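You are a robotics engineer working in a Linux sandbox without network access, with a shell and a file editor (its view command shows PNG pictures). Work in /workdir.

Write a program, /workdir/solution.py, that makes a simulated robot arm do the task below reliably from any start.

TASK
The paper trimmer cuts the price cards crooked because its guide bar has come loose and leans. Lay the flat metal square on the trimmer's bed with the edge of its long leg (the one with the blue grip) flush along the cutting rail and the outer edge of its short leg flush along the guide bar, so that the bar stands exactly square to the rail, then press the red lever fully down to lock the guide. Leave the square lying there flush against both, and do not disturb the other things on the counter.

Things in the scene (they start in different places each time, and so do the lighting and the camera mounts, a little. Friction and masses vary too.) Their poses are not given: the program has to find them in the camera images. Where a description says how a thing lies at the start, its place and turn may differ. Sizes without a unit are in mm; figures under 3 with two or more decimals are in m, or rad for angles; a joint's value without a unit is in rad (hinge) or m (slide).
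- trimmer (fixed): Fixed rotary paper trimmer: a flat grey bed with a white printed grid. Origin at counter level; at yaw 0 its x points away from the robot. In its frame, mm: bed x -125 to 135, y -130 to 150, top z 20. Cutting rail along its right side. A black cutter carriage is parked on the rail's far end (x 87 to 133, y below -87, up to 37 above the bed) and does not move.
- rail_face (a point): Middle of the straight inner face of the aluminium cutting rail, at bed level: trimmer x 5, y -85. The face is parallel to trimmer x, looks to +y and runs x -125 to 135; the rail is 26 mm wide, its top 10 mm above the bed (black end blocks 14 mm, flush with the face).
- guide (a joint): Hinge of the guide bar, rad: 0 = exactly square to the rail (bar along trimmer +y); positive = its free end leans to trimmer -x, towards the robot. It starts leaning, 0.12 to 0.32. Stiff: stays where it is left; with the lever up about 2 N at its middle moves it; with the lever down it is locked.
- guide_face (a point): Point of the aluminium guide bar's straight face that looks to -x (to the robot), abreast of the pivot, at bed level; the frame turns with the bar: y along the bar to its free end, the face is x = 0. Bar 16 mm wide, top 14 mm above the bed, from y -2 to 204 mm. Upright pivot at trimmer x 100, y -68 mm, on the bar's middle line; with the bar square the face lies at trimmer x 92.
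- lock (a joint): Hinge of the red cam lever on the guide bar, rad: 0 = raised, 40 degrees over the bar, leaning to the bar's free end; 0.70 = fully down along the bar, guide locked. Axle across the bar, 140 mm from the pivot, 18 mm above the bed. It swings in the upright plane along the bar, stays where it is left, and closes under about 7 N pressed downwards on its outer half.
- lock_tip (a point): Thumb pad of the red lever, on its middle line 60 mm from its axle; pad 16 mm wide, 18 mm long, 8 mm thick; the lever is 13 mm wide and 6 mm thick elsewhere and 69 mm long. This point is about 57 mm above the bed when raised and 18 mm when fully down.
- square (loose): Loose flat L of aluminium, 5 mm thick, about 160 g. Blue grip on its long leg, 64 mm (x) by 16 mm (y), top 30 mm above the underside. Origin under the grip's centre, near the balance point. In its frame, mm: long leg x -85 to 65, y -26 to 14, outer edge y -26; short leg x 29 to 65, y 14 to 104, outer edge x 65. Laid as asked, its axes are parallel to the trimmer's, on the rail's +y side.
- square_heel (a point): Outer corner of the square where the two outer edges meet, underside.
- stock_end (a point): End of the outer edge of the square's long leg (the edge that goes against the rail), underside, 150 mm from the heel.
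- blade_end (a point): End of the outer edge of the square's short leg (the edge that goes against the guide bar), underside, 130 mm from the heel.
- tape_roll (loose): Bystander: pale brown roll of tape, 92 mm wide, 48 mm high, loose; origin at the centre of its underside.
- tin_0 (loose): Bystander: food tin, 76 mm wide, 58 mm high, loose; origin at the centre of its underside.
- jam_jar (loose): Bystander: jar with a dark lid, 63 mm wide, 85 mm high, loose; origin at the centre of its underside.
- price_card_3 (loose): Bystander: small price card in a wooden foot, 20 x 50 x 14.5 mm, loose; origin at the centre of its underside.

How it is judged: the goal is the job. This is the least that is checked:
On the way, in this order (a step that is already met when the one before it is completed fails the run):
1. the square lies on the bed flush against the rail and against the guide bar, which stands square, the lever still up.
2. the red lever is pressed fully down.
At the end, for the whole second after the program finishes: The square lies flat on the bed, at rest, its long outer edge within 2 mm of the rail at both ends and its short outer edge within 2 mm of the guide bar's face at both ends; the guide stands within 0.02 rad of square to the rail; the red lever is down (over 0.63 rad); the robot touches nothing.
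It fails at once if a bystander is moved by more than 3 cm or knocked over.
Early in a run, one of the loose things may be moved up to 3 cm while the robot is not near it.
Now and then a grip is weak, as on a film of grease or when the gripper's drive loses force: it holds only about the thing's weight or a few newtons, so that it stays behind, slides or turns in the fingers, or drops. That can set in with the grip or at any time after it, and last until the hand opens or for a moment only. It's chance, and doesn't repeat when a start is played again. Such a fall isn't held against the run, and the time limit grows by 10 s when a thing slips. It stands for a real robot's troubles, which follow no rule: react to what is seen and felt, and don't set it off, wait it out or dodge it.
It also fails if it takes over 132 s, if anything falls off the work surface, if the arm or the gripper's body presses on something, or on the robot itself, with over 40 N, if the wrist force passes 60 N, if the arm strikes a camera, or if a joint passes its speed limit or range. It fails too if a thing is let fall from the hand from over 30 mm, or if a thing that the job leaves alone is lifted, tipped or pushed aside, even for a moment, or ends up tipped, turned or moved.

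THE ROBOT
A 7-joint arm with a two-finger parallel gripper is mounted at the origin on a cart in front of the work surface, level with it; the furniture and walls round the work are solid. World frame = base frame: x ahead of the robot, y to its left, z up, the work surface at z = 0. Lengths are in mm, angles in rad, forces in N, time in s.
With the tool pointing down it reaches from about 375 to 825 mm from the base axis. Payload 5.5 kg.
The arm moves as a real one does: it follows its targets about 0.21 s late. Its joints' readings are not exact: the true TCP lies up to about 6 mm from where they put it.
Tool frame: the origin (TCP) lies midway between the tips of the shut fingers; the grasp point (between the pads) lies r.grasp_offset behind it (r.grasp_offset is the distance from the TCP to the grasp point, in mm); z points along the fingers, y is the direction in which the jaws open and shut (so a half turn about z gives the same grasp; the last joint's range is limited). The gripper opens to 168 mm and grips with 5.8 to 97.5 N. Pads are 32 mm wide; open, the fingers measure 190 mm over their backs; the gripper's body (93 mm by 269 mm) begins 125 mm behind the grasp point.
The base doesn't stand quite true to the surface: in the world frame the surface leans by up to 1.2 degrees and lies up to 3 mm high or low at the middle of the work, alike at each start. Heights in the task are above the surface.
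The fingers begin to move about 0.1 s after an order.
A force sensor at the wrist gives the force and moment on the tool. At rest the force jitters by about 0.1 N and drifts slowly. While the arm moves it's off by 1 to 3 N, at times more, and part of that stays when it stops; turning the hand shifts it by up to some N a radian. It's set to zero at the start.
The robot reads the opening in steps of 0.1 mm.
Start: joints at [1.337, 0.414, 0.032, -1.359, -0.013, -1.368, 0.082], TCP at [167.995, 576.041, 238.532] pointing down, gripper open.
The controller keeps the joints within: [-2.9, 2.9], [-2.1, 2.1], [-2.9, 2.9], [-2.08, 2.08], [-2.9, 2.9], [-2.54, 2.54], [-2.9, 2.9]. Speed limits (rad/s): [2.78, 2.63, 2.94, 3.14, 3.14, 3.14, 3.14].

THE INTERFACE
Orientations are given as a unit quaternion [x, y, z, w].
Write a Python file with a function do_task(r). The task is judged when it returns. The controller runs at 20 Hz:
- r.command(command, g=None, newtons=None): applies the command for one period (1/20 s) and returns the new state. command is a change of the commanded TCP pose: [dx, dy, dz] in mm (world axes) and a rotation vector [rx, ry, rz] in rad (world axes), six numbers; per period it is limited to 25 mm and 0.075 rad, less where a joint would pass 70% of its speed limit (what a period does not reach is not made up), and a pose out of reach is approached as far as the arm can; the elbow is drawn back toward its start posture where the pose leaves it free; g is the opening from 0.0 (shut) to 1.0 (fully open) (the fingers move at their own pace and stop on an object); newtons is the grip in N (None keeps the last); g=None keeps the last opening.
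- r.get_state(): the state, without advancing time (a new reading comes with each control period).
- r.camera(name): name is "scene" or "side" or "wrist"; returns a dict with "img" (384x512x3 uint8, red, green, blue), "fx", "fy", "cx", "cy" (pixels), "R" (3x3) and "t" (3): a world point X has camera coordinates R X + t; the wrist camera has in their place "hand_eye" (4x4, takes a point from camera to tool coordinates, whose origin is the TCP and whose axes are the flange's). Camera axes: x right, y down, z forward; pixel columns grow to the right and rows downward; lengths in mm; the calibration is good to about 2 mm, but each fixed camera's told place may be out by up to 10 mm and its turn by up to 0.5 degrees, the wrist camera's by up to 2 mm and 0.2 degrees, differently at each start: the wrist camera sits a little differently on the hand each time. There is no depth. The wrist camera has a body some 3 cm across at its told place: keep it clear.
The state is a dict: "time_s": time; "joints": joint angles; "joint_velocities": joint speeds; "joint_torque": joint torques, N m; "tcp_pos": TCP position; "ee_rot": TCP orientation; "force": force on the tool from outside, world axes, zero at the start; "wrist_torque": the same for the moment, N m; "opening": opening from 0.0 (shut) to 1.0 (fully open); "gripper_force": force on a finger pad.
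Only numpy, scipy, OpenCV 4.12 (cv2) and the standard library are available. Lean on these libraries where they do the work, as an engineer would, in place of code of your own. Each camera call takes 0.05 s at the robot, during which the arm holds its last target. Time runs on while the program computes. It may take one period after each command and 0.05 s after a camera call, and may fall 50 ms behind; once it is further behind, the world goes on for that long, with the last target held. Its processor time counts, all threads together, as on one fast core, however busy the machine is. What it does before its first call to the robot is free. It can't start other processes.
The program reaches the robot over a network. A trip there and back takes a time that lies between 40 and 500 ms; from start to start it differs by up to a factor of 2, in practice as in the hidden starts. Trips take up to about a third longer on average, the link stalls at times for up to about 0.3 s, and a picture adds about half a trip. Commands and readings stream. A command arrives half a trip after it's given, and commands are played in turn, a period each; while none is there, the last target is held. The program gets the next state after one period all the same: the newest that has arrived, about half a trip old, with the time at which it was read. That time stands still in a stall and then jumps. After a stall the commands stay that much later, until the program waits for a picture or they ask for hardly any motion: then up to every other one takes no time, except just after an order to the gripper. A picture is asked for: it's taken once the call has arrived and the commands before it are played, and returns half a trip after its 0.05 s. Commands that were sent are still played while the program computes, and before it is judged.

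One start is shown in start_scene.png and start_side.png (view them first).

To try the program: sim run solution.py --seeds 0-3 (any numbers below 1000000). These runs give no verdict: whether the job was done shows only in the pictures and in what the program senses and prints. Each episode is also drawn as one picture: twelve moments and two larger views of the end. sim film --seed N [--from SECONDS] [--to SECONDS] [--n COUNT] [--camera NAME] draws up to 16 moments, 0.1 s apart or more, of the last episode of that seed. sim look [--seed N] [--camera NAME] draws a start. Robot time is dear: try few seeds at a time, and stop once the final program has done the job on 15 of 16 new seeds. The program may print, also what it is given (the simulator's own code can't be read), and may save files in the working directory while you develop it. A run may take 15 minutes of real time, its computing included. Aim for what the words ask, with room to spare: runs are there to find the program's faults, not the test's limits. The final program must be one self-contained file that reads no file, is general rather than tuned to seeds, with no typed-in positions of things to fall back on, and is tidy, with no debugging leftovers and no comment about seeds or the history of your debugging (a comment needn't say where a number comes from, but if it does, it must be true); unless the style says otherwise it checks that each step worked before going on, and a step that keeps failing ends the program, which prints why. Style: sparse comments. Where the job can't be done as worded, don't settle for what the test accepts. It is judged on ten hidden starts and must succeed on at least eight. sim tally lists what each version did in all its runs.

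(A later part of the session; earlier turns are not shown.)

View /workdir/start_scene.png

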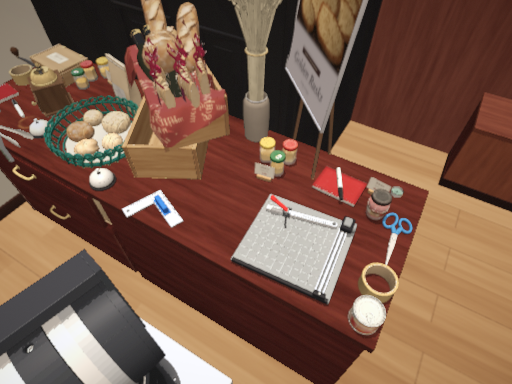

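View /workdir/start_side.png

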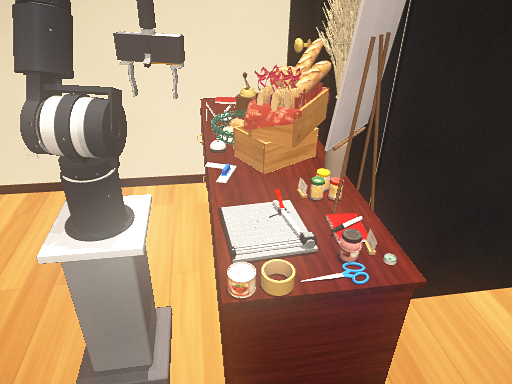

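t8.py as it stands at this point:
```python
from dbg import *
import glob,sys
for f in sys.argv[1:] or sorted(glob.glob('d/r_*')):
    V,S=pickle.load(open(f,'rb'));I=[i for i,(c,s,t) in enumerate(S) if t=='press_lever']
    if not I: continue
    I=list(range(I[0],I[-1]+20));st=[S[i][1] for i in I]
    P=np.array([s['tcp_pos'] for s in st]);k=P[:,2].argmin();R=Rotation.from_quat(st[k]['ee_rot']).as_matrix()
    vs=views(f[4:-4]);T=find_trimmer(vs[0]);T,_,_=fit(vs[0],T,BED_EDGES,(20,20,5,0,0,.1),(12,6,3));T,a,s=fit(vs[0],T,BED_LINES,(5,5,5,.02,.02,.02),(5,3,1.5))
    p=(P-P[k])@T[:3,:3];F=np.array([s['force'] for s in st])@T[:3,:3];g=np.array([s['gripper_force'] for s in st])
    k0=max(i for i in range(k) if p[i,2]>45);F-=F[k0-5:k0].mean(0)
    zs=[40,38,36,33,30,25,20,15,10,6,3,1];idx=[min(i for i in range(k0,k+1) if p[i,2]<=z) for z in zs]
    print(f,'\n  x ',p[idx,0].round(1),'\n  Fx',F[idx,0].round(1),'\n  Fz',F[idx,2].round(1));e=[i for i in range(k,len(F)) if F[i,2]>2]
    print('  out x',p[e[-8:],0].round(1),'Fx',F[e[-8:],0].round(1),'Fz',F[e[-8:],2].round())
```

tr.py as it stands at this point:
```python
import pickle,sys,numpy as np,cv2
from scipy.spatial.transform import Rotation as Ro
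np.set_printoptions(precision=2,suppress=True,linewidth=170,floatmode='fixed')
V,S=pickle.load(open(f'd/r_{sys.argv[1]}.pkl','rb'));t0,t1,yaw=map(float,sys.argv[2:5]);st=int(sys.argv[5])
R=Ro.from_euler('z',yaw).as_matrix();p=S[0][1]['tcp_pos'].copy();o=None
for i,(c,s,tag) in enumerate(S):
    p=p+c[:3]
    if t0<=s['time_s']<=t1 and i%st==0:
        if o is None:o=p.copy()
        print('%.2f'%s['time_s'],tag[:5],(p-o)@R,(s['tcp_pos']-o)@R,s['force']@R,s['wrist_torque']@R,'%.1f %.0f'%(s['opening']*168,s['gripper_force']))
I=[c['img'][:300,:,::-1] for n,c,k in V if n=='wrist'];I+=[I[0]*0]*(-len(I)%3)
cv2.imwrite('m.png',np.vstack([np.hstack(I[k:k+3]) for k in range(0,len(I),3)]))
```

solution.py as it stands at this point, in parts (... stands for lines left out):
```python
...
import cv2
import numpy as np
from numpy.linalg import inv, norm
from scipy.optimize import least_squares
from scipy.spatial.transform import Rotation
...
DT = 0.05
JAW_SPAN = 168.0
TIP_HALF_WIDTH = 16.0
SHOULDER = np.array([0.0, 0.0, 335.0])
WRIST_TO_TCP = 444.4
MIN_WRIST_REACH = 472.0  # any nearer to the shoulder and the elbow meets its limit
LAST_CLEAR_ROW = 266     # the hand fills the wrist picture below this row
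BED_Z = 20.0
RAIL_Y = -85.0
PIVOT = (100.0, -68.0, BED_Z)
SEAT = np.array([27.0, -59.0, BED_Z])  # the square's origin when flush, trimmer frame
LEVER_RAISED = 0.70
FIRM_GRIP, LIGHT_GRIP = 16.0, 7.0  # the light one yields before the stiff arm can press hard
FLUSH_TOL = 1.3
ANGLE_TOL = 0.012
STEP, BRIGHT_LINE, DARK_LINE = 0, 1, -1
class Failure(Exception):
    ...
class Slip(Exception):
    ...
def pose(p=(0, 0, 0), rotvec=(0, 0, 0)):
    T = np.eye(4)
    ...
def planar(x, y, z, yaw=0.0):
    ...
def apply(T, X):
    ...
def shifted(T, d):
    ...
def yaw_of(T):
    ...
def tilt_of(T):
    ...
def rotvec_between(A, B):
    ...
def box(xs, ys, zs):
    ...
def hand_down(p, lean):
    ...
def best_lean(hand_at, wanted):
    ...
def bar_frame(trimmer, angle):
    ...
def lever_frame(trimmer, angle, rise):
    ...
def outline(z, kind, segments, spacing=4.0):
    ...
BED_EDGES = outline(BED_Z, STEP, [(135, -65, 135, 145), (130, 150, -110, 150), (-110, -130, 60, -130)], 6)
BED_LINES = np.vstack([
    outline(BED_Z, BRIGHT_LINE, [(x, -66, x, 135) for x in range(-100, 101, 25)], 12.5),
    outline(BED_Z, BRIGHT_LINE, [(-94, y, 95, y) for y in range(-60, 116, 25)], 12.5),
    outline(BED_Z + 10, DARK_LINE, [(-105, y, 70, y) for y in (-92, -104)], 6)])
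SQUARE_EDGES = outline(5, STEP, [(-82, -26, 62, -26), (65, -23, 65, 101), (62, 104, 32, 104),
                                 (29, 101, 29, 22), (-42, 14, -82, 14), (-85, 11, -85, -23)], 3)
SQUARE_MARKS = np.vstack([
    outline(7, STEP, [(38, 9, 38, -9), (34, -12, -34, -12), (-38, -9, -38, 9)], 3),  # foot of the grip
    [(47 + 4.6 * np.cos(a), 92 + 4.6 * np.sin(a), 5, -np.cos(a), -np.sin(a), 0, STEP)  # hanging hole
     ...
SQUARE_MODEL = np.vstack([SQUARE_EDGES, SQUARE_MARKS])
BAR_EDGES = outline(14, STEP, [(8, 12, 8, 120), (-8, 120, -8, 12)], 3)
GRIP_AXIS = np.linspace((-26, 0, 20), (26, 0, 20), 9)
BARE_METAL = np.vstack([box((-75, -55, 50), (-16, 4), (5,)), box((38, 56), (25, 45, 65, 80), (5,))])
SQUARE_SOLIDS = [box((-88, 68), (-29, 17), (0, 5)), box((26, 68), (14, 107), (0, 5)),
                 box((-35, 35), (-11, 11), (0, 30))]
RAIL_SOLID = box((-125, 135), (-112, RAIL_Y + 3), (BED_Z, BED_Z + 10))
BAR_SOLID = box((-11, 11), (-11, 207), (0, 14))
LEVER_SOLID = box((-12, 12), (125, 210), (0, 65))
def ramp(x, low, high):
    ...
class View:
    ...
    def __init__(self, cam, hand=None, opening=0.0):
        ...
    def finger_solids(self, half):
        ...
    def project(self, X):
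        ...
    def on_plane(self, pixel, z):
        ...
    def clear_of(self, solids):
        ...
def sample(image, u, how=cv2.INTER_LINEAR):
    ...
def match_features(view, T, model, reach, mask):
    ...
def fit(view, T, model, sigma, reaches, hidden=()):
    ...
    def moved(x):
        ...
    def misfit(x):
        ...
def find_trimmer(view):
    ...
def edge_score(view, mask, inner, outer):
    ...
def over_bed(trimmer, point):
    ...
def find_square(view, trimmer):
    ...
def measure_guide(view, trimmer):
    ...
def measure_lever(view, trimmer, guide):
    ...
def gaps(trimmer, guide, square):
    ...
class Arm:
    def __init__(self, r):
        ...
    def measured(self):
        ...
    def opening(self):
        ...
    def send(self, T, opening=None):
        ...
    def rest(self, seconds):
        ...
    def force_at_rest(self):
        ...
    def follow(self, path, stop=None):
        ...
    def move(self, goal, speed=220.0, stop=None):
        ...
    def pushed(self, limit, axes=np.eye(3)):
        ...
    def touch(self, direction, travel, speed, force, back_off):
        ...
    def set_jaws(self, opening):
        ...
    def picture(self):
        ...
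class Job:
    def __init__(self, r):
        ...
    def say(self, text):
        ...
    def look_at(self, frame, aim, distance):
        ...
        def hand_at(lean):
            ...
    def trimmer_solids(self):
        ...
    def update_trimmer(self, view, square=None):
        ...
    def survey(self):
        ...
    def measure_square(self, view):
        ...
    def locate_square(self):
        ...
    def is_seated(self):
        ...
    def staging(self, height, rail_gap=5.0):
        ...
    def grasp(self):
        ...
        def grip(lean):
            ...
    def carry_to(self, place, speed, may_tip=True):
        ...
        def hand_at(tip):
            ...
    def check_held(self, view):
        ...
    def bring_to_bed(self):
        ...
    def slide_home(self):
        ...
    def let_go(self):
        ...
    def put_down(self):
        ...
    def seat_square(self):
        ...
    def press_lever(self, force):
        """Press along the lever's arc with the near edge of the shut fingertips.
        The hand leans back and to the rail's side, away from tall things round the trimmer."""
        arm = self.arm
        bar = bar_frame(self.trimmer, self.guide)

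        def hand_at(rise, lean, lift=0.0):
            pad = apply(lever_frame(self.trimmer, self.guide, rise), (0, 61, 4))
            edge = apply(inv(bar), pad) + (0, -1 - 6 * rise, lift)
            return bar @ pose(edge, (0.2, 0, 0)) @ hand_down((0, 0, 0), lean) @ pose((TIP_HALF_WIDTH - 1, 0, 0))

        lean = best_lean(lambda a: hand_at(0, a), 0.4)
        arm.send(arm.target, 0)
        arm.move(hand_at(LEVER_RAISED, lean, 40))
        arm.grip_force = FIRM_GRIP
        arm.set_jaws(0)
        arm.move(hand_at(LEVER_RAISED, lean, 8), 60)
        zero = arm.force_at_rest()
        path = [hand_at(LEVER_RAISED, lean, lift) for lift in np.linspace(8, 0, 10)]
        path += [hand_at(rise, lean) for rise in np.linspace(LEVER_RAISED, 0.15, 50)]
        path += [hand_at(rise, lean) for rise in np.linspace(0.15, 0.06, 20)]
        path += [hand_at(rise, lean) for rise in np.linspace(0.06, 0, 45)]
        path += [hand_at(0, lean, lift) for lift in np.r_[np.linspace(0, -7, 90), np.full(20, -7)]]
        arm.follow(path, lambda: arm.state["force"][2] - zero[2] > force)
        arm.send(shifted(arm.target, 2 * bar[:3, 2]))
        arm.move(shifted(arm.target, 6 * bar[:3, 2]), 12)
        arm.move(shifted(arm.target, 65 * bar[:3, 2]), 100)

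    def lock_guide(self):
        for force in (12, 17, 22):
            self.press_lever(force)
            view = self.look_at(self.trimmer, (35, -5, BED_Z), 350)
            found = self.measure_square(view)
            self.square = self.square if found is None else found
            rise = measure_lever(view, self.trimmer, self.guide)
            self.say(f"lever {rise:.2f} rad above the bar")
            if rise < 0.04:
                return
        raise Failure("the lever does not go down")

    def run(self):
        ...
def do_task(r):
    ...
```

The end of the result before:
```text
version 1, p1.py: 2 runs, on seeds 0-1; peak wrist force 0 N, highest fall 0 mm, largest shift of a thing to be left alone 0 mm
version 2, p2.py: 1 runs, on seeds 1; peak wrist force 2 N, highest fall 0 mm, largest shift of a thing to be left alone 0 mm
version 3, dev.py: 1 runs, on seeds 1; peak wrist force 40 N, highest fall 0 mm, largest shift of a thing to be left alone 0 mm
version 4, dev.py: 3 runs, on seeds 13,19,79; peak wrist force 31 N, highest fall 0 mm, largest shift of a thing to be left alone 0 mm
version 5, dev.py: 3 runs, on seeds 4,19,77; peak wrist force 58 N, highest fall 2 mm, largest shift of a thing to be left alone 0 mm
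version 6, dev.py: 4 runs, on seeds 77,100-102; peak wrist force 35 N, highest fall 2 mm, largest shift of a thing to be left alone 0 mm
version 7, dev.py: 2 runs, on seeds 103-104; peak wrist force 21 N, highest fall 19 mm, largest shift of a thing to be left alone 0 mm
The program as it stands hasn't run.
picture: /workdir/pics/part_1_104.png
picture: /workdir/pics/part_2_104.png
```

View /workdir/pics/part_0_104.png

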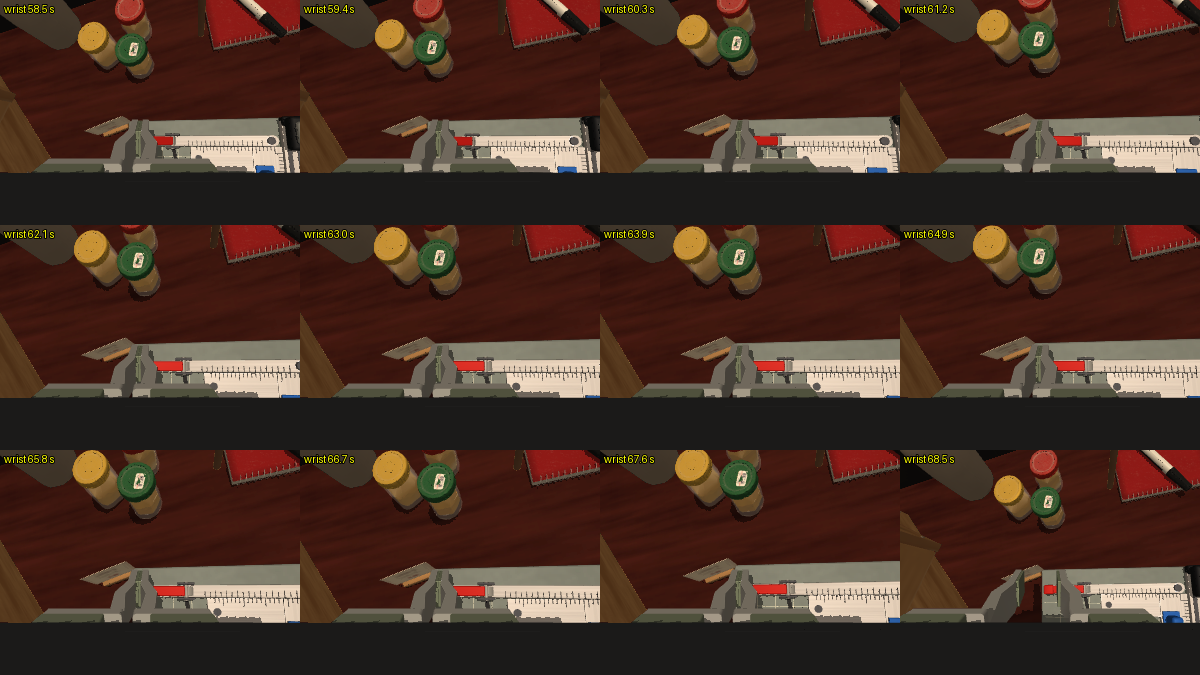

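```bash
cd /workdir; for t in 58.4 60.5 62.5 65.0 66.4 68.0; do sim film --seed 104 --from $t --to $t --n 1 --camera wrist; done; python3 -c "
import cv2,glob,numpy as np
F=sorted(glob.glob('pics/part_*_104.png'),key=lambda f:int(f.split('_')[1]));print([cv2.imread(f).shape for f in F])
I=[cv2.imread(f) for f in F[3:]];h,w=I[0].shape[:2];w=min(w,h*4//3)
cv2.imwrite('m.png',np.vstack([np.hstack([cv2.resize(i[int(h*.48):int(h*.8),int(w*.35):w],(950,350),interpolation=cv2.INTER_CUBIC) for i in I[k:k+2]]) for k in (0,2,4)]))"
```

View /workdir/m.png

```text
picture: /workdir/pics/part_3_104.png
picture: /workdir/pics/part_4_104.png
picture: /workdir/pics/part_5_104.png
picture: /workdir/pics/part_6_104.png
picture: /workdir/pics/part_7_104.png
picture: /workdir/pics/part_8_104.png
[(675, 1200, 3), (900, 1200, 3), (900, 1200, 3), (450, 1200, 3), (450, 1200, 3), (450, 1200, 3), (450, 1200, 3), (450, 1200, 3), (450, 1200, 3)]
```

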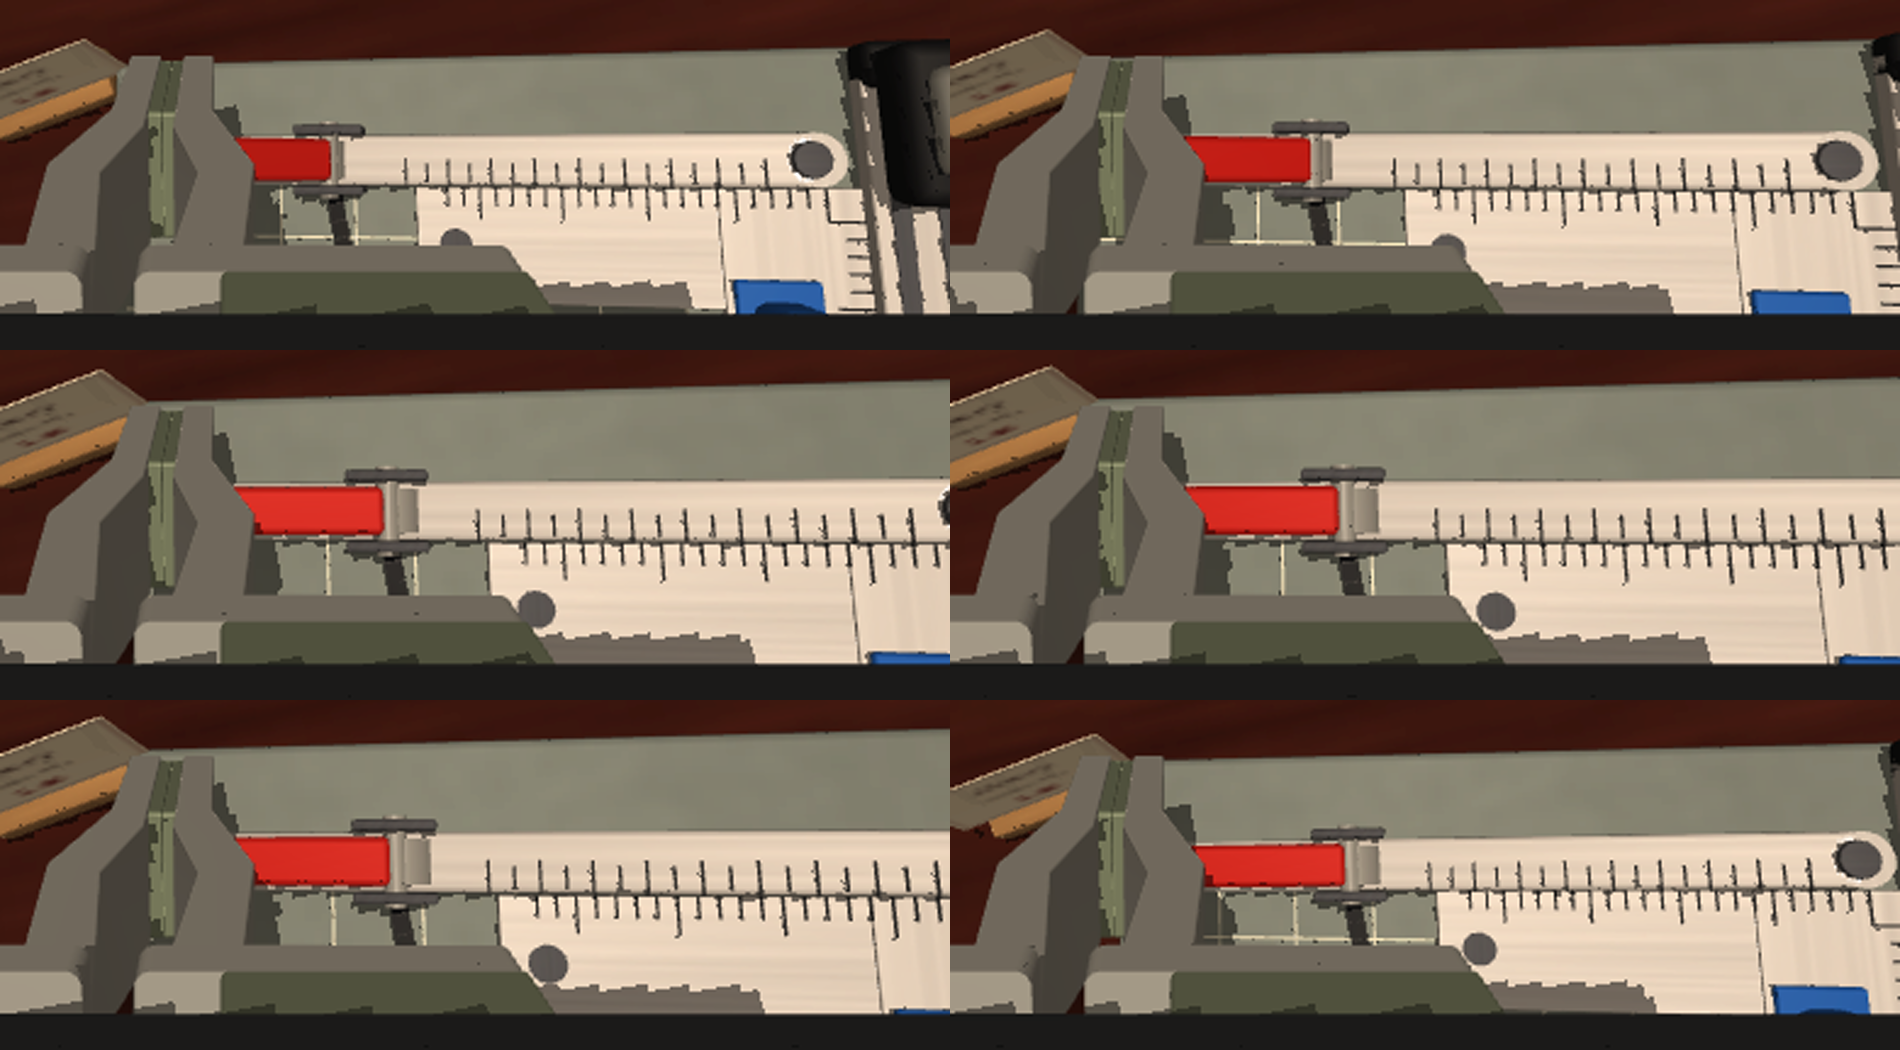

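```bash
cd /workdir; python3 - <<'E'
s=open('solution.py').read()
def rep(a,b):
    global s
    assert s.count(a)==1,(a,s.count(a)); s=s.replace(a,b)
def between(a,b,new):
    global s
    i=s.index(a);j=s.index(b,i);s=s[:i]+new+s[j:]
rep("(0, 61, 4))","(0, 55, 4))")
rep("(0, -1 - 6 * rise, lift)","(0, -6 * rise, lift)")
between("        path = [hand_at(LEVER","    def lock_guide",'''        swing = [hand_at(LEVER_RAISED, lean, lift) for lift in np.linspace(8, 0, 10)]
        swing += [hand_at(rise, lean) for rise in np.linspace(LEVER_RAISED, 0.15, 50)]
        swing += [hand_at(rise, lean) for rise in np.linspace(0.15, 0.05, 25)]
        creep = [hand_at(0, lean, lift) for lift in np.r_[np.linspace(2.7, -6, 200), np.full(20, -6)]]
        # Stop soon after the lever does: a finger that presses hard drags the bar as it leaves.
        if arm.follow(swing, lambda: arm.state["force"][2] - zero[2] > force + 8):
            arm.follow(creep, lambda: arm.state["force"][2] - zero[2] > force)
        arm.send(shifted(arm.target, 8 * bar[:3, 2]))
        arm.move(shifted(arm.target, 60 * bar[:3, 2]), 80)

''')
rep("(12, 17, 22)","(6.5, 11, 18)")
open('solution.py','w').write(s)
E
cat solution.py rec.txt > dev.py; mv d/r_* old/; sim run dev.py --seeds 104-107 | sed 's/  */ /g' | grep -v -e update_tr -e touch -e survey -e drawn; python3 t8.py
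```

```text
seed 104: ran (51.43 s, 0.41 s of it while the program computed)
 peaks (forces smoothed over 0.04 s; joint_speed as a share of its limit): {'wrist_N': 12.63, 'joint_speed': 0.24}
 printed:
 4.3 s trimmer found, guide at 0.198 rad
 4.4-7.2 locate_square [450. 226.1 -3.7 -0.008 0.003 0.888] [-100.3 242. -2.5 0. 0. 1.082]
 7.2-11.0 grasp [-11.4 0. 12.8 3.141 -0.062 0. ] 16.0 -1.95
 13.1-13.1 check_held [-11.1 0.5 13.7 3.141 -0.062 0. ]
 17.9-17.9 check_held [-11.1 0.3 14.3 3.141 -0.062 -0. ]
 16.1-29.3 slide_home [ 26.5 -58.7 22.5 0.001 -0.001 0. ] [-0.014 6.168 -0.709]
 30.8-32.9 locate_square [513.7 -90.7 19.5 -0.006 -0.005 -0.191] [ 26.8 -58.6 20. 0. 0. 0.001]
 32.8 s gaps to the rail [0.3 0.4], to the bar [ 0.2 -0.1] mm, guide 0.003 rad
 49.7 s lever -0.03 rad above the bar
 49.7 s gaps to the rail [0.3 0.4], to the bar [-0.1 -0.7] mm, guide 0.006 rad
 49.7 s done
 rec 253574 min j4 -1.9678534752551582
seed 105: ran (51.46 s, 0.46 s of it while the program computed)
 peaks (forces smoothed over 0.04 s; joint_speed as a share of its limit): {'wrist_N': 14.98, 'joint_speed': 0.23}
 printed:
 4.3 s trimmer found, guide at 0.202 rad
 4.4-7.2 locate_square [468.3 298.5 -4.6 -0.005 0.005 1.024] [-82. 342.1 -2.8 0. 0. 1.024]
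 7.2-11.1 grasp [-11.3 -0. 15. -3.141 -0.202 0. ] 16.0 -1.96
 13.3-13.3 check_held [-12.6 2.7 15.6 -3.141 -0.202 -0.005]
 17.9-17.9 check_held [-12.6 2.3 16.5 -3.141 -0.202 -0.004]
 16.3-29.6 slide_home [ 26.8 -58.7 22.4 0.001 -0.001 0. ] [0.651 5.333 0.136]
 31.2-33.3 locate_square [ 575.3 -100.2 19.3 -0.007 -0.002 0.005] [ 26.8 -59.1 20. 0. 0. 0.002]
 33.2 s gaps to the rail [-0.3 0. ], to the bar [0.2 0.3] mm, guide 0.001 rad
 49.8 s lever -0.02 rad above the bar
 49.8 s gaps to the rail [0.5 0. ], to the bar [ 0.6 -0. ] mm, guide 0.001 rad
 49.8 s done
 rec 276888 min j4 -1.9984906484639875
seed 106: ran (108.87 s, 0.66 s of it while the program computed)
 peaks (forces smoothed over 0.04 s; joint_speed as a share of its limit): {'wrist_N': 18.0, 'joint_speed': 0.29}
 printed:
 5.6 s trimmer found, guide at 0.313 rad
 5.7-8.7 locate_square [567.7 170.5 -3.4 -0.007 0.003 0.853] [ 0.3 327.3 -2. 0. 0. 0.878]
 8.7-12.8 grasp [-11.4 0. 17.2 3.141 -0.342 0. ] 16.0 -1.97
 15.0-15.0 check_held [-11. 0.8 17.9 3.141 -0.342 0. ]
 17.9 s laying the square on the bed to grip it more upright
 22.2-24.4 locate_square [ 537.8 -204.4 20.7 -0.006 -0.003 -0.025] [-21.7 -47.8 20. 0. 0. 0. ]
 24.4-28.5 grasp [-13.5 0.8 14.4 -3.141 -0.258 -0. ] 16.0 -1.94
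 30.3-30.3 check_held [-12.2 0.8 17.1 -3.141 -0.258 0.001]
 28.5-44.2 slide_home [ 24.7 -57.7 20.6 0.002 0.003 -0.001] [3.017 6.018 2.466]
 45.8-48.2 locate_square [ 584.7 -212.6 19.8 -0.007 -0.003 -0.02 ] [ 24.8 -59.1 20. -0. 0. 0.001]
 48.2 s gaps to the rail [-0.2 0. ], to the bar [2.1 2.2] mm, guide 0.001 rad
 48.2-52.4 grasp [-13.4 0.8 15.7 -3.141 -0.348 -0. ] 16.0 -1.95
 54.0-54.0 check_held [-11.8 0.6 17.5 -3.141 -0.348 0.001]
 52.4-66.6 slide_home [ 25.5 -59. 20.7 0.002 0.003 0. ] [2.176 5.074 0.594]
 68.2-70.6 locate_square [ 584.1 -213.5 19.5 -0.007 -0.003 -0.019] [ 25.1 -59.1 20. -0. 0. 0.002]
 70.6 s gaps to the rail [-0.2 0.1], to the bar [1.9 2.3] mm, guide -0.001 rad
 70.6-74.8 grasp [-11.8 0.7 17. -3.141 -0.351 -0.002] 16.0 -1.95
 76.5-76.5 check_held [-10.5 0.4 18.6 -3.141 -0.351 0.003]
 74.8-86.7 slide_home [ 27.1 -58.9 21.5 0.001 0.001 -0.002] [ 1.269 13.172 2.707]
 88.2-90.7 locate_square [ 585.5 -213.5 19.4 -0.007 -0.003 -0.019] [ 26.5 -59. 20. 0. 0. 0.003]
 90.7 s gaps to the rail [-0.3 0.1], to the bar [0.4 1.2] mm, guide -0.004 rad
 106.9 s lever -0.04 rad above the bar
 106.9 s gaps to the rail [-0.2 0. ], to the bar [0.5 0.8] mm, guide -0.001 rad
 106.9 s done
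 rec 271683 min j4 -1.9696626610345422
seed 107: ran (51.33 s, 0.37 s of it while the program computed)
 peaks (forces smoothed over 0.04 s; joint_speed as a share of its limit): {'wrist_N': 13.01, 'joint_speed': 0.27}
 printed:
 5.0 s trimmer found, guide at 0.220 rad
 5.1-8.0 locate_square [462.9 152.6 -4.4 -0.006 -0. 0.438] [-56.9 265.1 -2.1 0. 0. 0.325]
 8.0-12.0 grasp [-11.8 -0. 12.4 3.142 -0.031 0. ] 16.0 -1.97
 14.2-14.2 check_held [-10.7 1.2 13. 3.142 -0.031 -0.002]
 18.5-18.5 check_held [-10.5 0.8 13.6 3.142 -0.031 -0. ]
 16.6-29.6 slide_home [ 26.6 -58.4 22.6 0.001 -0.002 -0.001] [-6.487 8.06 -0.737]
 31.0-33.4 locate_square [ 581.7 -157.7 18.6 -0.006 -0.002 0.115] [ 27.2 -58.9 20. -0. 0. 0. ]
 33.4 s gaps to the rail [0.1 0.1], to the bar [-0.2 -0.4] mm, guide 0.002 rad
 49.5 s lever -0.04 rad above the bar
 49.5 s gaps to the rail [0.1 0.1], to the bar [ 0. -0.] mm, guide 0.000 rad
 49.5 s done
 rec 266206 min j4 -1.9765782258138864
4 run
d/r_253574.pkl 
  x  [-0.1 -0.1  0.4  0.4 -0.   0.  -0.1 -0.1 -0.1 -0.1 -0.4 -0.2] 
  Fx [ 0.4  0.1 -0.3  0.3  0.5 -0.2 -0.1  0.1 -0.   0.6 -0.   0.7] 
  Fz [ 0.5 -0.5  1.7 -0.   0.5  1.5  0.9  1.8  1.9  3.2  3.9  3.4]
  out x [ 0.   0.   0.  -0.5] Fx [-2.8 -2.7 -2.7  2.6] Fz [11. 11.  9.  5.]
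d/r_266206.pkl 
  x  [ 0.7  1.3  0.5 -0.1 -0.4 -0.4 -0.3 -0.2 -0.2 -0.2 -0.3 -0.3] 
  Fx [ 0.4  0.8  1.1  1.   1.1  0.4  0.   0.3  0.2  1.3 -0.6  0.9] 
  Fz [0.1 0.6 1.7 1.5 0.1 0.4 0.9 1.3 2.7 3.5 3.  4. ]
  out x [ 0.   0.   0.  -0.3] Fx [-1.1 -1.4 -1.6  2.1] Fz [11. 11.  9.  3.]
d/r_271683.pkl 
  x  [-0.1 -0.5 -0.4 -0.1 -0.  -0.  -0.   0.  -0.   0.  -0.  -0.4] 
  Fx [ 0.6  0.4  0.3 -0.1  0.3  0.3 -0.1 -0.5  0.2  0.1  0.9  1.1] 
  Fz [0.5 0.3 1.8 2.3 0.9 0.4 0.7 1.7 1.7 3.1 2.4 5.2]
  out x [ 0.  -0.  -0.1] Fx [-2.1 -2.  -0.1] Fz [11. 11.  6.]
d/r_276888.pkl 
  x  [-0.2 -0.1  0.   0.3 -0.1 -0.1 -0.1 -0.1 -0.1 -0.  -0.3 -0.1] 
  Fx [ 0.4  0.4 -0.5  0.3  0.2  0.3 -0.2  0.5 -0.3  0.5  0.1  0.7] 
  Fz [0.  0.3 2.3 1.8 0.2 1.2 1.5 1.6 2.6 3.8 3.9 5.3]
  out x [ 0.   0.  -0.5  0.6] Fx [-1.6 -1.8  2.7 -0.8] Fz [10.  9.  4.  2.]
```

```bash
cd /workdir; python3 tr.py 271683 30.3 45.5 -.02 4 | cut -c1-110; python3 tr.py 271683 60 68 -.02 4 | cut -c1-110;
```

View /workdir/m.png

```text
30.36 slide [0.00 0.00 0.00] [0.30 0.89 1.34] [ 1.80 -1.46 -0.35] [-0.04  0.64  0.04] 15.9 16
30.56 slide [-0.21 -0.82 -1.70] [0.28 0.79 1.39] [ 1.96 -1.57 -0.23] [-0.05  0.64  0.03] 15.9 16
30.76 slide [ 0.60 -0.82 -1.70] [0.26 0.75 1.41] [ 1.82 -1.56 -0.29] [-0.04  0.64  0.03] 15.9 16
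30.96 slide [ 2.46 -0.83 -1.69] [0.19 0.54 1.41] [ 1.97 -1.07 -0.38] [-0.03  0.63  0.04] 15.9 16
31.15 slide [ 5.28 -0.84 -1.68] [-0.52 -1.33  1.41] [ 1.80 -1.12 -1.07] [-0.04  0.64  0.02] 15.9 16
31.32 slide [ 8.92 -0.85 -1.67] [-1.08 -2.48  1.11] [ 1.43 -1.18 -0.83] [-0.05  0.69  0.03] 15.9 16
31.53 slide [13.20 -0.86 -1.66] [-0.41 -0.82 -1.05] [ 1.82 -1.33 -0.44] [-0.02  0.68  0.02] 15.9 16
31.76 slide [17.91 -0.88 -1.64] [ 2.71 -1.27 -1.16] [ 1.50 -0.86 -0.48] [-0.05  0.64  0.03] 15.9 16
31.96 slide [22.84 -0.89 -1.62] [ 6.56 -1.86 -0.95] [ 1.70 -1.16  0.27] [-0.04  0.65  0.03] 15.9 16
31.98 slide [27.74 -0.91 -1.61] [ 7.06 -1.93 -0.94] [ 1.96 -1.48  0.28] [-0.04  0.64  0.02] 15.9 16
32.36 slide [32.37 -0.92 -1.59] [13.70 -1.20 -1.10] [ 0.06 -2.46 -1.07] [-0.13  1.05  0.14] 15.9 16
32.56 slide [36.51 -0.94 -1.58] [18.24 -0.64 -1.22] [-0.10 -1.63 -0.66] [-0.07  1.15  0.19] 15.9 16
32.73 slide [39.95 -0.95 -1.57] [22.57 -0.61 -1.15] [-0.15 -1.37  0.01] [-0.06  1.15  0.20] 15.9 16
32.87 slide [42.54 -0.96 -1.56] [25.84 -0.59 -1.13] [-0.62 -1.09 -0.55] [-0.04  1.15  0.20] 15.9 16
33.07 slide [44.15 -0.96 -1.56] [30.66 -0.33 -1.11] [ 0.30 -2.03 -0.88] [-0.03  1.15  0.23] 15.9 16
33.32 slide [44.69 -0.96 -1.56] [36.24  0.39 -1.09] [ 0.06 -1.22 -0.85] [-0.02  1.15  0.23] 15.9 16
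33.54 touch [44.69 -0.96 -1.56] [40.40  0.96 -1.05] [ 0.29 -0.96 -0.60] [0.01 1.16 0.24] 15.9 16
33.75 touch [44.69 -0.96 -1.56] [42.67 -0.12 -1.06] [ 0.22 -0.87 -0.19] [0.02 1.15 0.25] 15.9 16
33.95 touch [44.69 -0.96 -1.56] [44.09 -0.61 -1.06] [-0.48 -1.08 -0.17] [0.03 1.16 0.24] 15.9 16
34.15 touch [44.69 -0.96 -1.56] [44.56 -0.65 -1.26] [-0.47 -0.80 -0.09] [0.01 1.10 0.21] 15.9 16
34.24 touch [44.69 -0.96 -1.56] [44.67 -0.67 -1.39] [-0.10 -0.69 -0.03] [-0.00  1.10  0.20] 15.9 16
34.44 touch [44.69 -0.96 -1.56] [44.91 -0.68 -1.67] [-0.40 -1.04  0.14] [-0.02  1.10  0.19] 15.9 16
34.76 touch [44.76 -0.96 -1.55] [44.84 -0.41 -1.50] [ 1.39 -1.17 -0.57] [-0.04  0.64  0.03] 15.9 16
34.90 touch [45.04 -0.96 -1.55] [44.67 -0.35 -1.11] [ 1.51 -0.95 -0.28] [-0.05  0.63  0.03] 15.9 16
35.08 touch [45.32 -0.96 -1.55] [44.77 -0.57 -1.00] [ 1.70 -1.37 -0.38] [-0.05  0.63  0.03] 15.9 16
35.36 touch [45.60 -0.96 -1.55] [44.78 -0.65 -1.05] [ 1.49 -1.48 -0.39] [-0.04  0.64  0.03] 15.9 16
35.55 touch [45.88 -0.97 -1.55] [44.89 -0.68 -1.02] [ 1.44 -1.36 -0.28] [-0.04  0.67  0.04] 15.9 16
35.75 touch [46.16 -0.97 -1.55] [45.02 -0.67 -1.08] [ 1.10 -1.12 -0.38] [-0.07  0.82  0.08] 15.9 16
35.92 touch [46.44 -0.97 -1.55] [45.14 -0.68 -1.13] [ 0.23 -1.33 -0.12] [-0.11  1.05  0.13] 15.9 16
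36.17 touch [46.72 -0.97 -1.55] [45.56 -0.65 -1.11] [-0.14 -1.53 -0.59] [-0.06  1.14  0.17] 15.9 16
36.35 touch [47.00 -0.97 -1.55] [45.89 -0.62 -1.08] [-0.17 -0.96 -0.65] [-0.04  1.16  0.20] 15.9 16
36.49 touch [47.28 -0.97 -1.55] [46.03 -0.63 -1.08] [-0.18 -0.88 -0.70] [0.03 1.17 0.25] 15.9 16
36.69 touch [47.56 -0.97 -1.55] [46.35 -0.64 -1.05] [-0.01 -0.93 -0.47] [0.02 1.16 0.25] 15.9 16
36.93 touch [47.84 -0.97 -1.54] [46.70 -0.69 -1.03] [-0.32 -0.98 -0.43] [0.03 1.17 0.26] 15.9 16
37.08 touch [48.12 -0.97 -1.54] [46.92 -0.69 -1.03] [-0.23 -0.90 -0.29] [0.05 1.17 0.25] 15.9 16
37.23 touch [48.40 -0.97 -1.54] [47.13 -0.69 -1.03] [-0.19 -0.68 -0.65] [0.05 1.16 0.25] 15.9 16
37.53 touch [48.68 -0.97 -1.54] [47.54 -0.69 -1.03] [-0.29 -0.84 -0.55] [0.05 1.17 0.26] 15.9 16
37.76 touch [48.96 -0.98 -1.54] [47.82 -0.68 -1.05] [-0.07 -0.96 -0.68] [0.06 1.14 0.26] 15.9 16
37.96 touch [49.24 -0.98 -1.54] [48.06 -0.67 -1.07] [-0.46 -0.99 -0.47] [0.06 1.15 0.25] 15.9 16
38.15 touch [49.52 -0.98 -1.54] [48.28 -0.66 -1.10] [-0.04 -0.98 -0.40] [0.07 1.14 0.25] 15.9 16
38.37 touch [49.80 -0.98 -1.54] [48.50 -0.65 -1.14] [-0.28 -0.96 -0.44] [0.07 1.11 0.24] 15.9 16
38.53 touch [50.08 -0.98 -1.54] [48.67 -0.64 -1.18] [-0.35 -1.14 -0.29] [0.03 1.10 0.23] 15.9 16
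38.73 touch [50.36 -0.98 -1.54] [48.86 -0.62 -1.23] [-0.64 -1.04  0.01] [0.01 1.10 0.21] 15.9 16
38.94 touch [50.64 -0.98 -1.54] [49.02 -0.59 -1.30] [-0.11 -1.36  0.04] [-0.04  1.09  0.18] 15.9 16
39.11 touch [50.92 -0.98 -1.54] [49.15 -0.55 -1.36] [-0.25 -1.38 -0.20] [-0.06  1.11  0.18] 15.9 16
39.33 touch [51.20 -0.98 -1.53] [49.33 -0.49 -1.45] [-0.14 -1.51 -0.16] [-0.07  1.11  0.18] 15.9 16
39.54 touch [51.48 -0.98 -1.53] [49.47 -0.43 -1.53] [-0.19 -1.62 -0.37] [-0.07  1.11  0.18] 15.9 16
39.74 touch [51.76 -0.98 -1.53] [49.85 -0.50 -1.45] [-4.36 -0.53  0.49] [0.24 2.29 0.30] 15.9 16
39.93 touch [47.52 -0.97 -1.55] [49.88 -0.58 -1.53] [-6.47 -0.52  0.73] [0.28 2.75 0.31] 15.9 16
40.12 touch [47.52 -0.97 -1.55] [49.92 -0.64 -1.61] [-8.13 -0.52  1.15] [0.36 3.24 0.33] 15.9 16
40.32 touch [47.52 -0.97 -1.55] [49.95 -0.68 -1.69] [-11.01   0.34   2.28] [0.50 3.90 0.39] 15.9 16
40.51 touch [47.52 -0.97 -1.55] [49.97 -0.73 -1.77] [-14.30   1.11   4.02] [0.68 4.55 0.46] 15.9 16
40.68 touch [47.52 -0.97 -1.55] [50.16 -1.02 -1.24] [-12.13   1.35   1.12] [0.71 4.32 0.46] 15.9 16
40.91 touch [47.52 -0.97 -1.55] [50.18 -1.60  0.50] [-3.05 -1.24 -1.19] [0.01 2.08 0.23] 15.9 16
40.97 touch [47.52 -0.97 -1.55] [50.15 -1.60  0.52] [-2.13 -1.42 -1.14] [-0.04  1.86  0.18] 15.9 16
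41.35 touch [47.52 -1.11 -1.55] [48.61 -0.91 -0.60] [ 1.80 -1.25 -0.50] [-0.04  0.65  0.02] 15.9 16
41.51 touch [47.52 -1.39 -1.54] [48.19 -0.89 -0.80] [ 1.74 -1.03 -0.81] [-0.03  0.64  0.02] 15.9 16
41.70 touch [47.51 -1.67 -1.54] [47.96 -0.83 -0.92] [ 1.83 -1.36 -0.91] [-0.05  0.63  0.04] 15.9 16
41.88 touch [47.51 -1.95 -1.54] [47.85 -0.79 -0.95] [ 1.72 -0.93 -0.56] [-0.04  0.64  0.03] 15.9 16
42.13 touch [47.51 -2.23 -1.54] [47.82 -1.01 -0.97] [ 1.74 -1.17 -0.67] [-0.04  0.65  0.03] 15.9 16
42.31 touch [47.51 -2.51 -1.54] [47.81 -1.24 -0.98] [ 1.79 -1.41 -0.41] [-0.04  0.63  0.04] 15.9 16
42.42 touch [47.51 -2.79 -1.53] [47.81 -1.40 -0.98] [ 1.73 -1.36 -0.46] [-0.04  0.63  0.03] 15.9 16
42.61 touch [47.51 -3.07 -1.53] [47.80 -1.69 -1.00] [ 1.83 -1.51 -0.44] [-0.04  0.64  0.02] 15.9 16
42.78 touch [47.51 -3.35 -1.53] [47.78 -1.97 -1.01] [ 1.80 -1.43 -0.48] [-0.04  0.64  0.03] 15.9 16
43.12 touch [47.51 -3.63 -1.53] [47.77 -2.23 -1.03] [ 1.53 -1.10 -0.60] [-0.04  0.63  0.03] 15.9 16
43.33 touch [47.51 -3.91 -1.53] [47.75 -2.51 -1.05] [ 1.44 -1.03 -0.55] [-0.03  0.63  0.03] 15.9 16
43.52 touch [47.51 -4.19 -1.52] [47.76 -2.71 -1.10] [ 1.38  0.71 -0.46] [0.44 0.69 0.08] 15.9 16
43.66 touch [47.51 -4.47 -1.52] [47.67 -2.72 -1.16] [ 2.12  1.02 -0.07] [0.69 0.47 0.13] 15.9 16
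43.88 slide [47.51 -2.55 -1.54] [47.46 -2.76 -1.23] [2.83 3.57 1.04] [1.33 0.18 0.29] 15.9 16
44.11 slide [47.51 -2.55 -1.54] [47.40 -2.78 -1.28] [2.76 5.76 2.47] [1.85 0.04 0.43] 15.9 16
44.33 let_g [47.51 -2.55 -1.54] [47.37 -2.79 -1.31] [2.89 6.92 3.31] [ 2.17 -0.05  0.51] 15.9 16
44.53 let_g [47.51 -2.55 -1.54] [47.35 -2.80 -1.34] [2.56 7.58 3.74] [ 2.40 -0.09  0.57] 15.9 16
44.74 let_g [47.51 -2.55 -1.54] [47.38 -2.88 -1.12] [ 1.92  9.07 -1.63] [2.87 0.61 0.67] 15.9 16
44.92 let_g [47.51 -2.55 -1.54] [47.36 -3.43 -0.90] [ 0.59 -0.40  0.28] [0.06 0.65 0.06] 19.5 0
45.14 let_g [47.51 -2.55 -0.78] [47.31 -3.68 -0.65] [ 1.86 -1.12  0.89] [-0.03  0.51  0.03] 35.8 0
45.36 let_g [47.51 -2.55 15.45] [46.66 -3.12 -1.09] [ 1.59 -1.03  0.55] [-0.02  0.51  0.02] 36.0 0
60.11 touch [0.00 0.00 0.00] [-1.10  0.19  0.52] [ 1.78 -1.40 -0.36] [-0.03  0.84  0.03] 15.9 16
60.40 touch [ 0.28 -0.00  0.00] [-0.67  0.21  0.53] [ 1.56 -1.33 -0.26] [-0.04  0.84  0.02] 15.9 16
60.56 touch [ 0.56 -0.00  0.00] [-0.39  0.22  0.53] [ 1.72 -1.40 -0.26] [-0.05  0.85  0.02] 15.9 16
60.76 touch [ 0.84 -0.00  0.00] [-0.15  0.25  0.51] [ 1.78 -1.27 -0.23] [-0.03  0.83  0.01] 15.9 16
60.96 touch [ 1.12 -0.00  0.00] [0.02 0.27 0.50] [ 1.35 -1.38 -0.37] [-0.07  0.97  0.06] 15.9 16
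61.19 touch [ 1.40 -0.01  0.00] [0.08 0.41 0.31] [-1.03 -1.48 -0.22] [-0.12  1.57  0.04] 15.9 16
61.36 touch [ 1.68 -0.01  0.01] [0.11 0.49 0.18] [-3.44 -1.90  0.13] [-0.18  2.13  0.03] 15.9 16
61.55 touch [-2.23  0.01 -0.01] [0.14 0.58 0.06] [-4.98 -1.98  0.43] [-0.21  2.48  0.01] 15.9 16
61.80 touch [-2.23  0.01 -0.01] [ 0.17  0.70 -0.10] [-6.26 -1.96  0.52] [-0.24  2.80 -0.02] 15.9 16
61.99 touch [-2.23  0.01 -0.01] [ 0.19  0.76 -0.20] [-6.94 -1.99  0.40] [-0.25  2.97 -0.04] 15.9 16
62.16 touch [-2.23  0.01 -0.01] [ 0.19  0.78 -0.23] [-7.06 -1.93  0.50] [-0.22  2.97 -0.04] 15.9 16
62.34 touch [-2.23  0.01 -0.01] [-0.64  1.10 -0.67] [ 1.17 -1.26 -0.42] [-0.05  0.81  0.01] 15.9 16
62.54 touch [-2.23  0.01 -0.01] [-1.89  1.77 -0.26] [ 1.13 -1.38 -0.27] [-0.05  0.84  0.03] 15.9 16
62.67 touch [-2.23  0.01 -0.01] [-1.64  1.65  0.39] [ 1.80 -1.29 -0.57] [-0.04  0.83  0.02] 15.9 16
62.98 touch [-2.23 -0.27 -0.01] [-2.10  0.42  0.48] [ 1.79 -1.00 -0.33] [-0.05  0.84  0.03] 15.9 16
63.15 touch [-2.23 -0.55 -0.00] [-2.15  0.25  0.50] [ 1.78 -0.88 -0.12] [-0.02  0.84  0.03] 15.9 16
63.38 touch [-2.23 -0.83 -0.00] [-2.14  0.23  0.52] [ 1.89 -0.87  0.11] [-0.02  0.85  0.02] 15.9 16
63.60 touch [-2.23 -1.11  0.00] [-2.17  0.13  0.52] [ 1.59 -0.63 -0.06] [-0.04  0.85  0.02] 15.9 16
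63.78 touch [-2.23 -1.39  0.00] [-2.32 -0.28  0.52] [ 1.59 -1.18 -0.38] [-0.04  0.85  0.02] 15.9 16
63.96 touch [-2.24 -1.67  0.00] [-2.43 -0.61  0.52] [ 1.62 -1.06 -0.68] [-0.04  0.86  0.00] 15.9 16
64.18 touch [-2.24 -1.95  0.01] [-2.60 -1.10  0.52] [ 1.12 -0.75 -0.45] [-0.02  0.84  0.02] 15.9 16
64.37 touch [-2.24 -2.23  0.01] [-2.72 -1.46  0.52] [ 1.38 -1.03 -0.30] [-0.03  0.84  0.02] 15.9 16
64.56 touch [-2.24 -2.51  0.01] [-2.83 -1.78  0.52] [ 1.53 -0.97 -0.39] [-0.04  0.84  0.01] 15.9 16
64.73 touch [-2.24 -2.79  0.01] [-2.97 -2.18  0.52] [ 1.47 -1.39 -0.65] [-0.06  0.86  0.02] 15.9 16
65.00 touch [-2.24 -3.07  0.01] [-1.57 -2.29  1.16] [ 1.36 -1.32 -0.36] [-0.04  0.84  0.02] 15.9 16
65.11 touch [-2.24 -3.35  0.01] [-1.43 -2.48  1.26] [ 1.32 -1.54 -0.29] [-0.04  0.86  0.02] 15.9 16
65.28 touch [-2.24 -3.63  0.02] [-1.68 -2.39  1.22] [ 1.39 -1.35  0.05] [-0.05  0.87  0.03] 15.9 16
65.47 touch [-2.24 -3.91  0.02] [-1.72 -2.57  1.28] [ 1.29 -1.58  0.21] [-0.04  0.87  0.02] 15.9 16
65.80 touch [-2.24 -4.19  0.02] [-2.10 -2.87  0.57] [ 1.82 -1.53 -0.35] [-0.05  0.85  0.03] 15.9 16
65.98 touch [-2.25 -4.47  0.02] [-2.13 -3.03  0.53] [ 1.80 -0.79 -0.29] [0.17 0.81 0.11] 15.9 16
66.21 touch [-2.25 -4.75  0.02] [-2.16 -3.06  0.47] [ 1.73  1.35 -0.06] [0.73 0.75 0.27] 15.9 16
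66.41 slide [-2.24 -2.88  0.01] [-2.18 -3.08  0.43] [1.83 3.70 0.27] [1.36 0.68 0.47] 15.9 16
66.53 slide [-2.24 -2.88  0.01] [-2.19 -3.10  0.40] [2.06 4.85 0.58] [1.68 0.62 0.57] 15.9 16
66.77 let_g [-2.24 -2.88  0.01] [-2.23 -3.13  0.32] [2.17 6.62 0.89] [2.11 0.56 0.69] 15.9 16
67.00 let_g [-2.24 -2.88  0.01] [-2.24 -3.14  0.28] [2.03 6.93 1.09] [2.20 0.58 0.72] 15.9 16
67.19 let_g [-2.24 -2.88  0.01] [-2.24 -3.14  0.29] [2.01 6.84 1.35] [2.19 0.59 0.74] 15.9 16
67.36 let_g [-2.24 -2.88  0.01] [-2.19 -3.34  0.35] [ 2.20 -4.36  2.18] [-0.33  0.56 -0.09] 17.6 0
67.57 let_g [-2.24 -2.88  0.01] [-2.10 -2.97  0.32] [ 1.42 -0.90  0.59] [-0.03  0.70  0.01] 35.7 0
67.77 let_g [-2.24 -2.88 11.31] [-1.58 -1.47  0.32] [ 1.67 -1.35  0.64] [-0.03  0.70  0.02] 36.0 0
67.94 let_g [-2.24 -2.88 36.69] [-1.21 -1.96  0.56] [ 1.67 -1.37  0.54] [-0.04  0.68  0.03] 36.0 0
```

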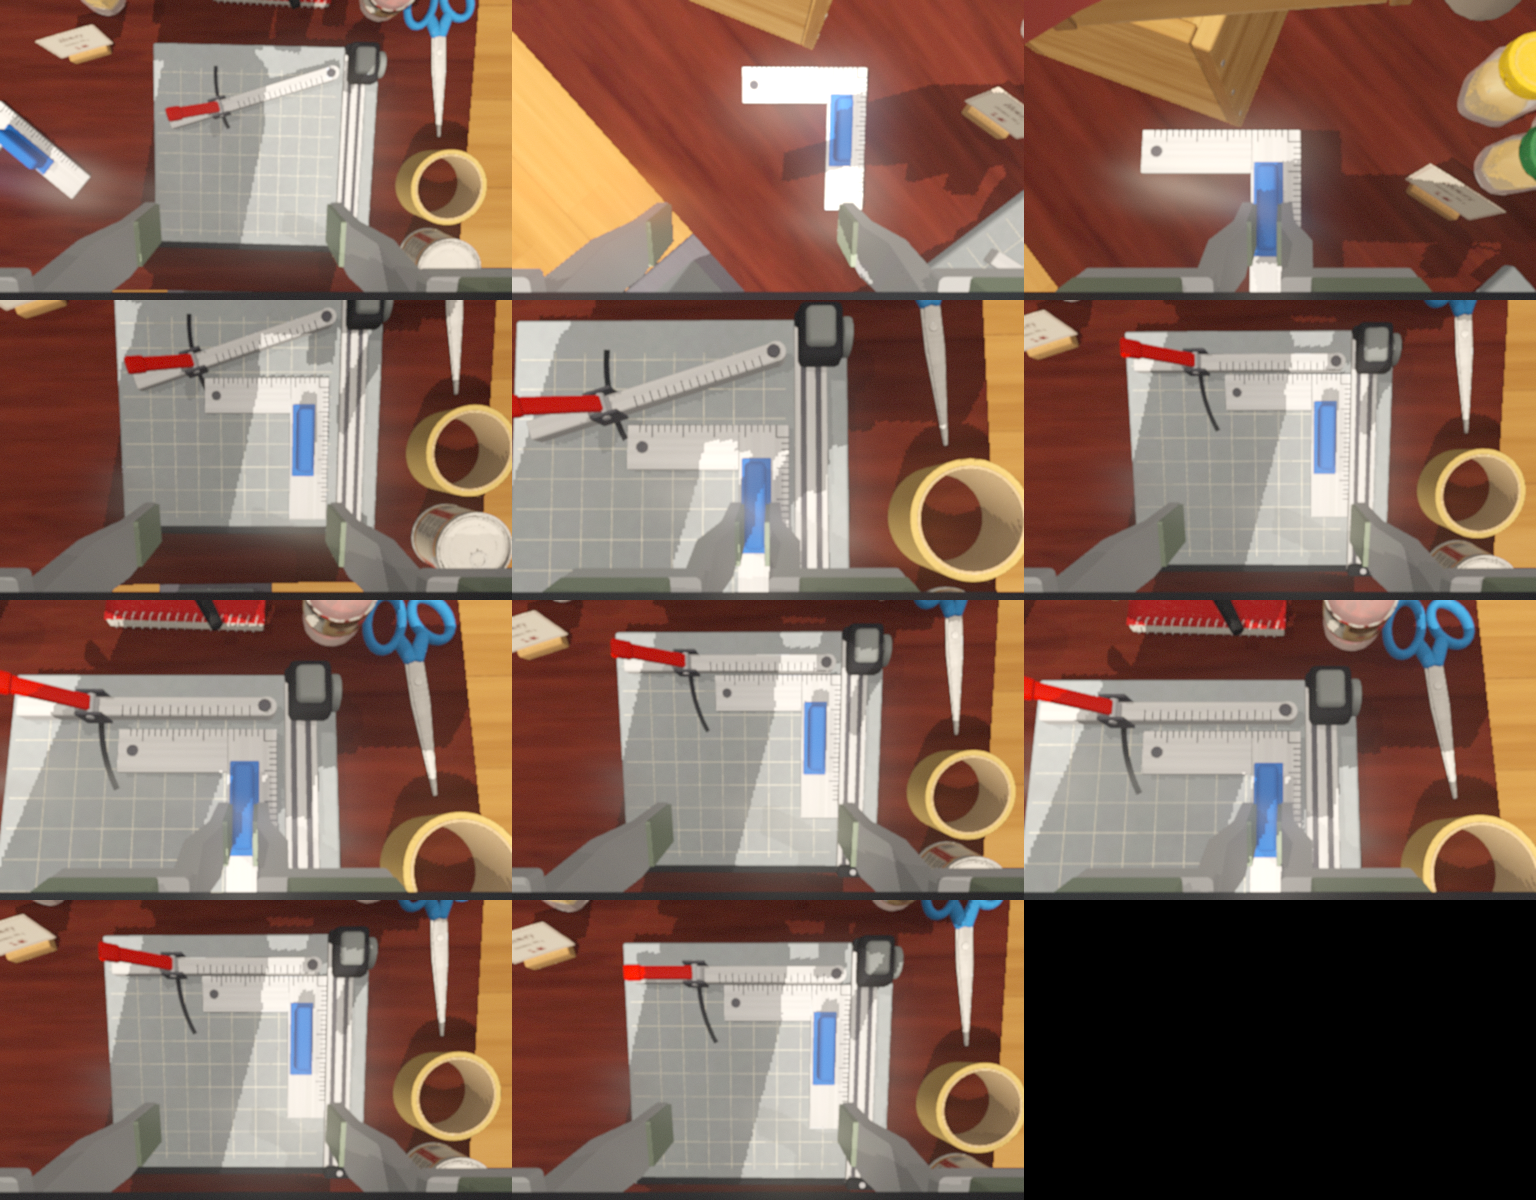

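```bash
cd /workdir; python3 - <<'E'
import pickle,numpy as np,glob
np.set_printoptions(precision=1,suppress=True,linewidth=190)
for f in sorted(glob.glob('d/r_*')+glob.glob('old/r_*')):
    V,S=pickle.load(open(f,'rb'));P=S[0][1]['tcp_pos']+np.cumsum([c[:3] for c,s,t in S],0)
    print(f,np.array([np.linalg.norm(S[i][1]['tcp_pos']-P[i]-[.12,.27,.52]) for n,c,i in V if n=='wrist']),np.array([np.linalg.norm(S[i][1]['joint_velocities'])*1e3 for n,c,i in V if n=='wrist']).max().round())
E
```

```text
d/r_253574.pkl [1.9 0.9 0.1 0.4 0.4 0.1] 30.0
d/r_266206.pkl [1.1 0.5 0.1 1.  0.1 1. ] 50.0
d/r_271683.pkl [0.4 0.6 0.1 2.2 0.3 0.  0.1 1.  0.1 1.  1.1] 21.0
d/r_276888.pkl [1.7 1.6 0.1 1.3 1.3 1.6] 72.0
old/r_253574.pkl [1.9 0.9 0.2 0.4 0.4 0.8 0.2 0.6 0.1] 35.0
old/r_254502.pkl [1.9 0.2 0.  1.4 0.3 1.1 1.3] 92.0
old/r_259147.pkl [0.5 0.2 0.6 1.  0.4 0.2 0.1 0.2 0.5 0.2 0.2 0.5 0.1 0.6 0. ] 12.0
old/r_266700.pkl [1.1 0.2 0.2 0.2 2.  1.4 1.2 0.3 0.8 0.7] 43.0
old/r_268129.pkl [1.  0.3 0.2 1.4 0.4 0.3] 28.0
old/r_268321.pkl [0.6 0.9 0.2 1.  0.5 1.2] 22.0
old/r_270350.pkl [0.4 1.1 0.1 0.7 0.3 1.2] 19.0
old/r_272472.pkl [0.7 1.2 1.2 0.5 0.4 0.5 1.  0.5] 35.0
old/r_272640.pkl [0.7 0.6 0.1 0.2 0.4 0.9 0.2 1.1] 21.0
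old/r_274114.pkl [1.  0.3 0.2 1.2 0.2 0.1 0.5 0.3 0.6 0.1 0.7 0.1] 15.0
old/r_274380.pkl [0.3 0.1 0.3 0.7 0.9 0.8] 17.0
```

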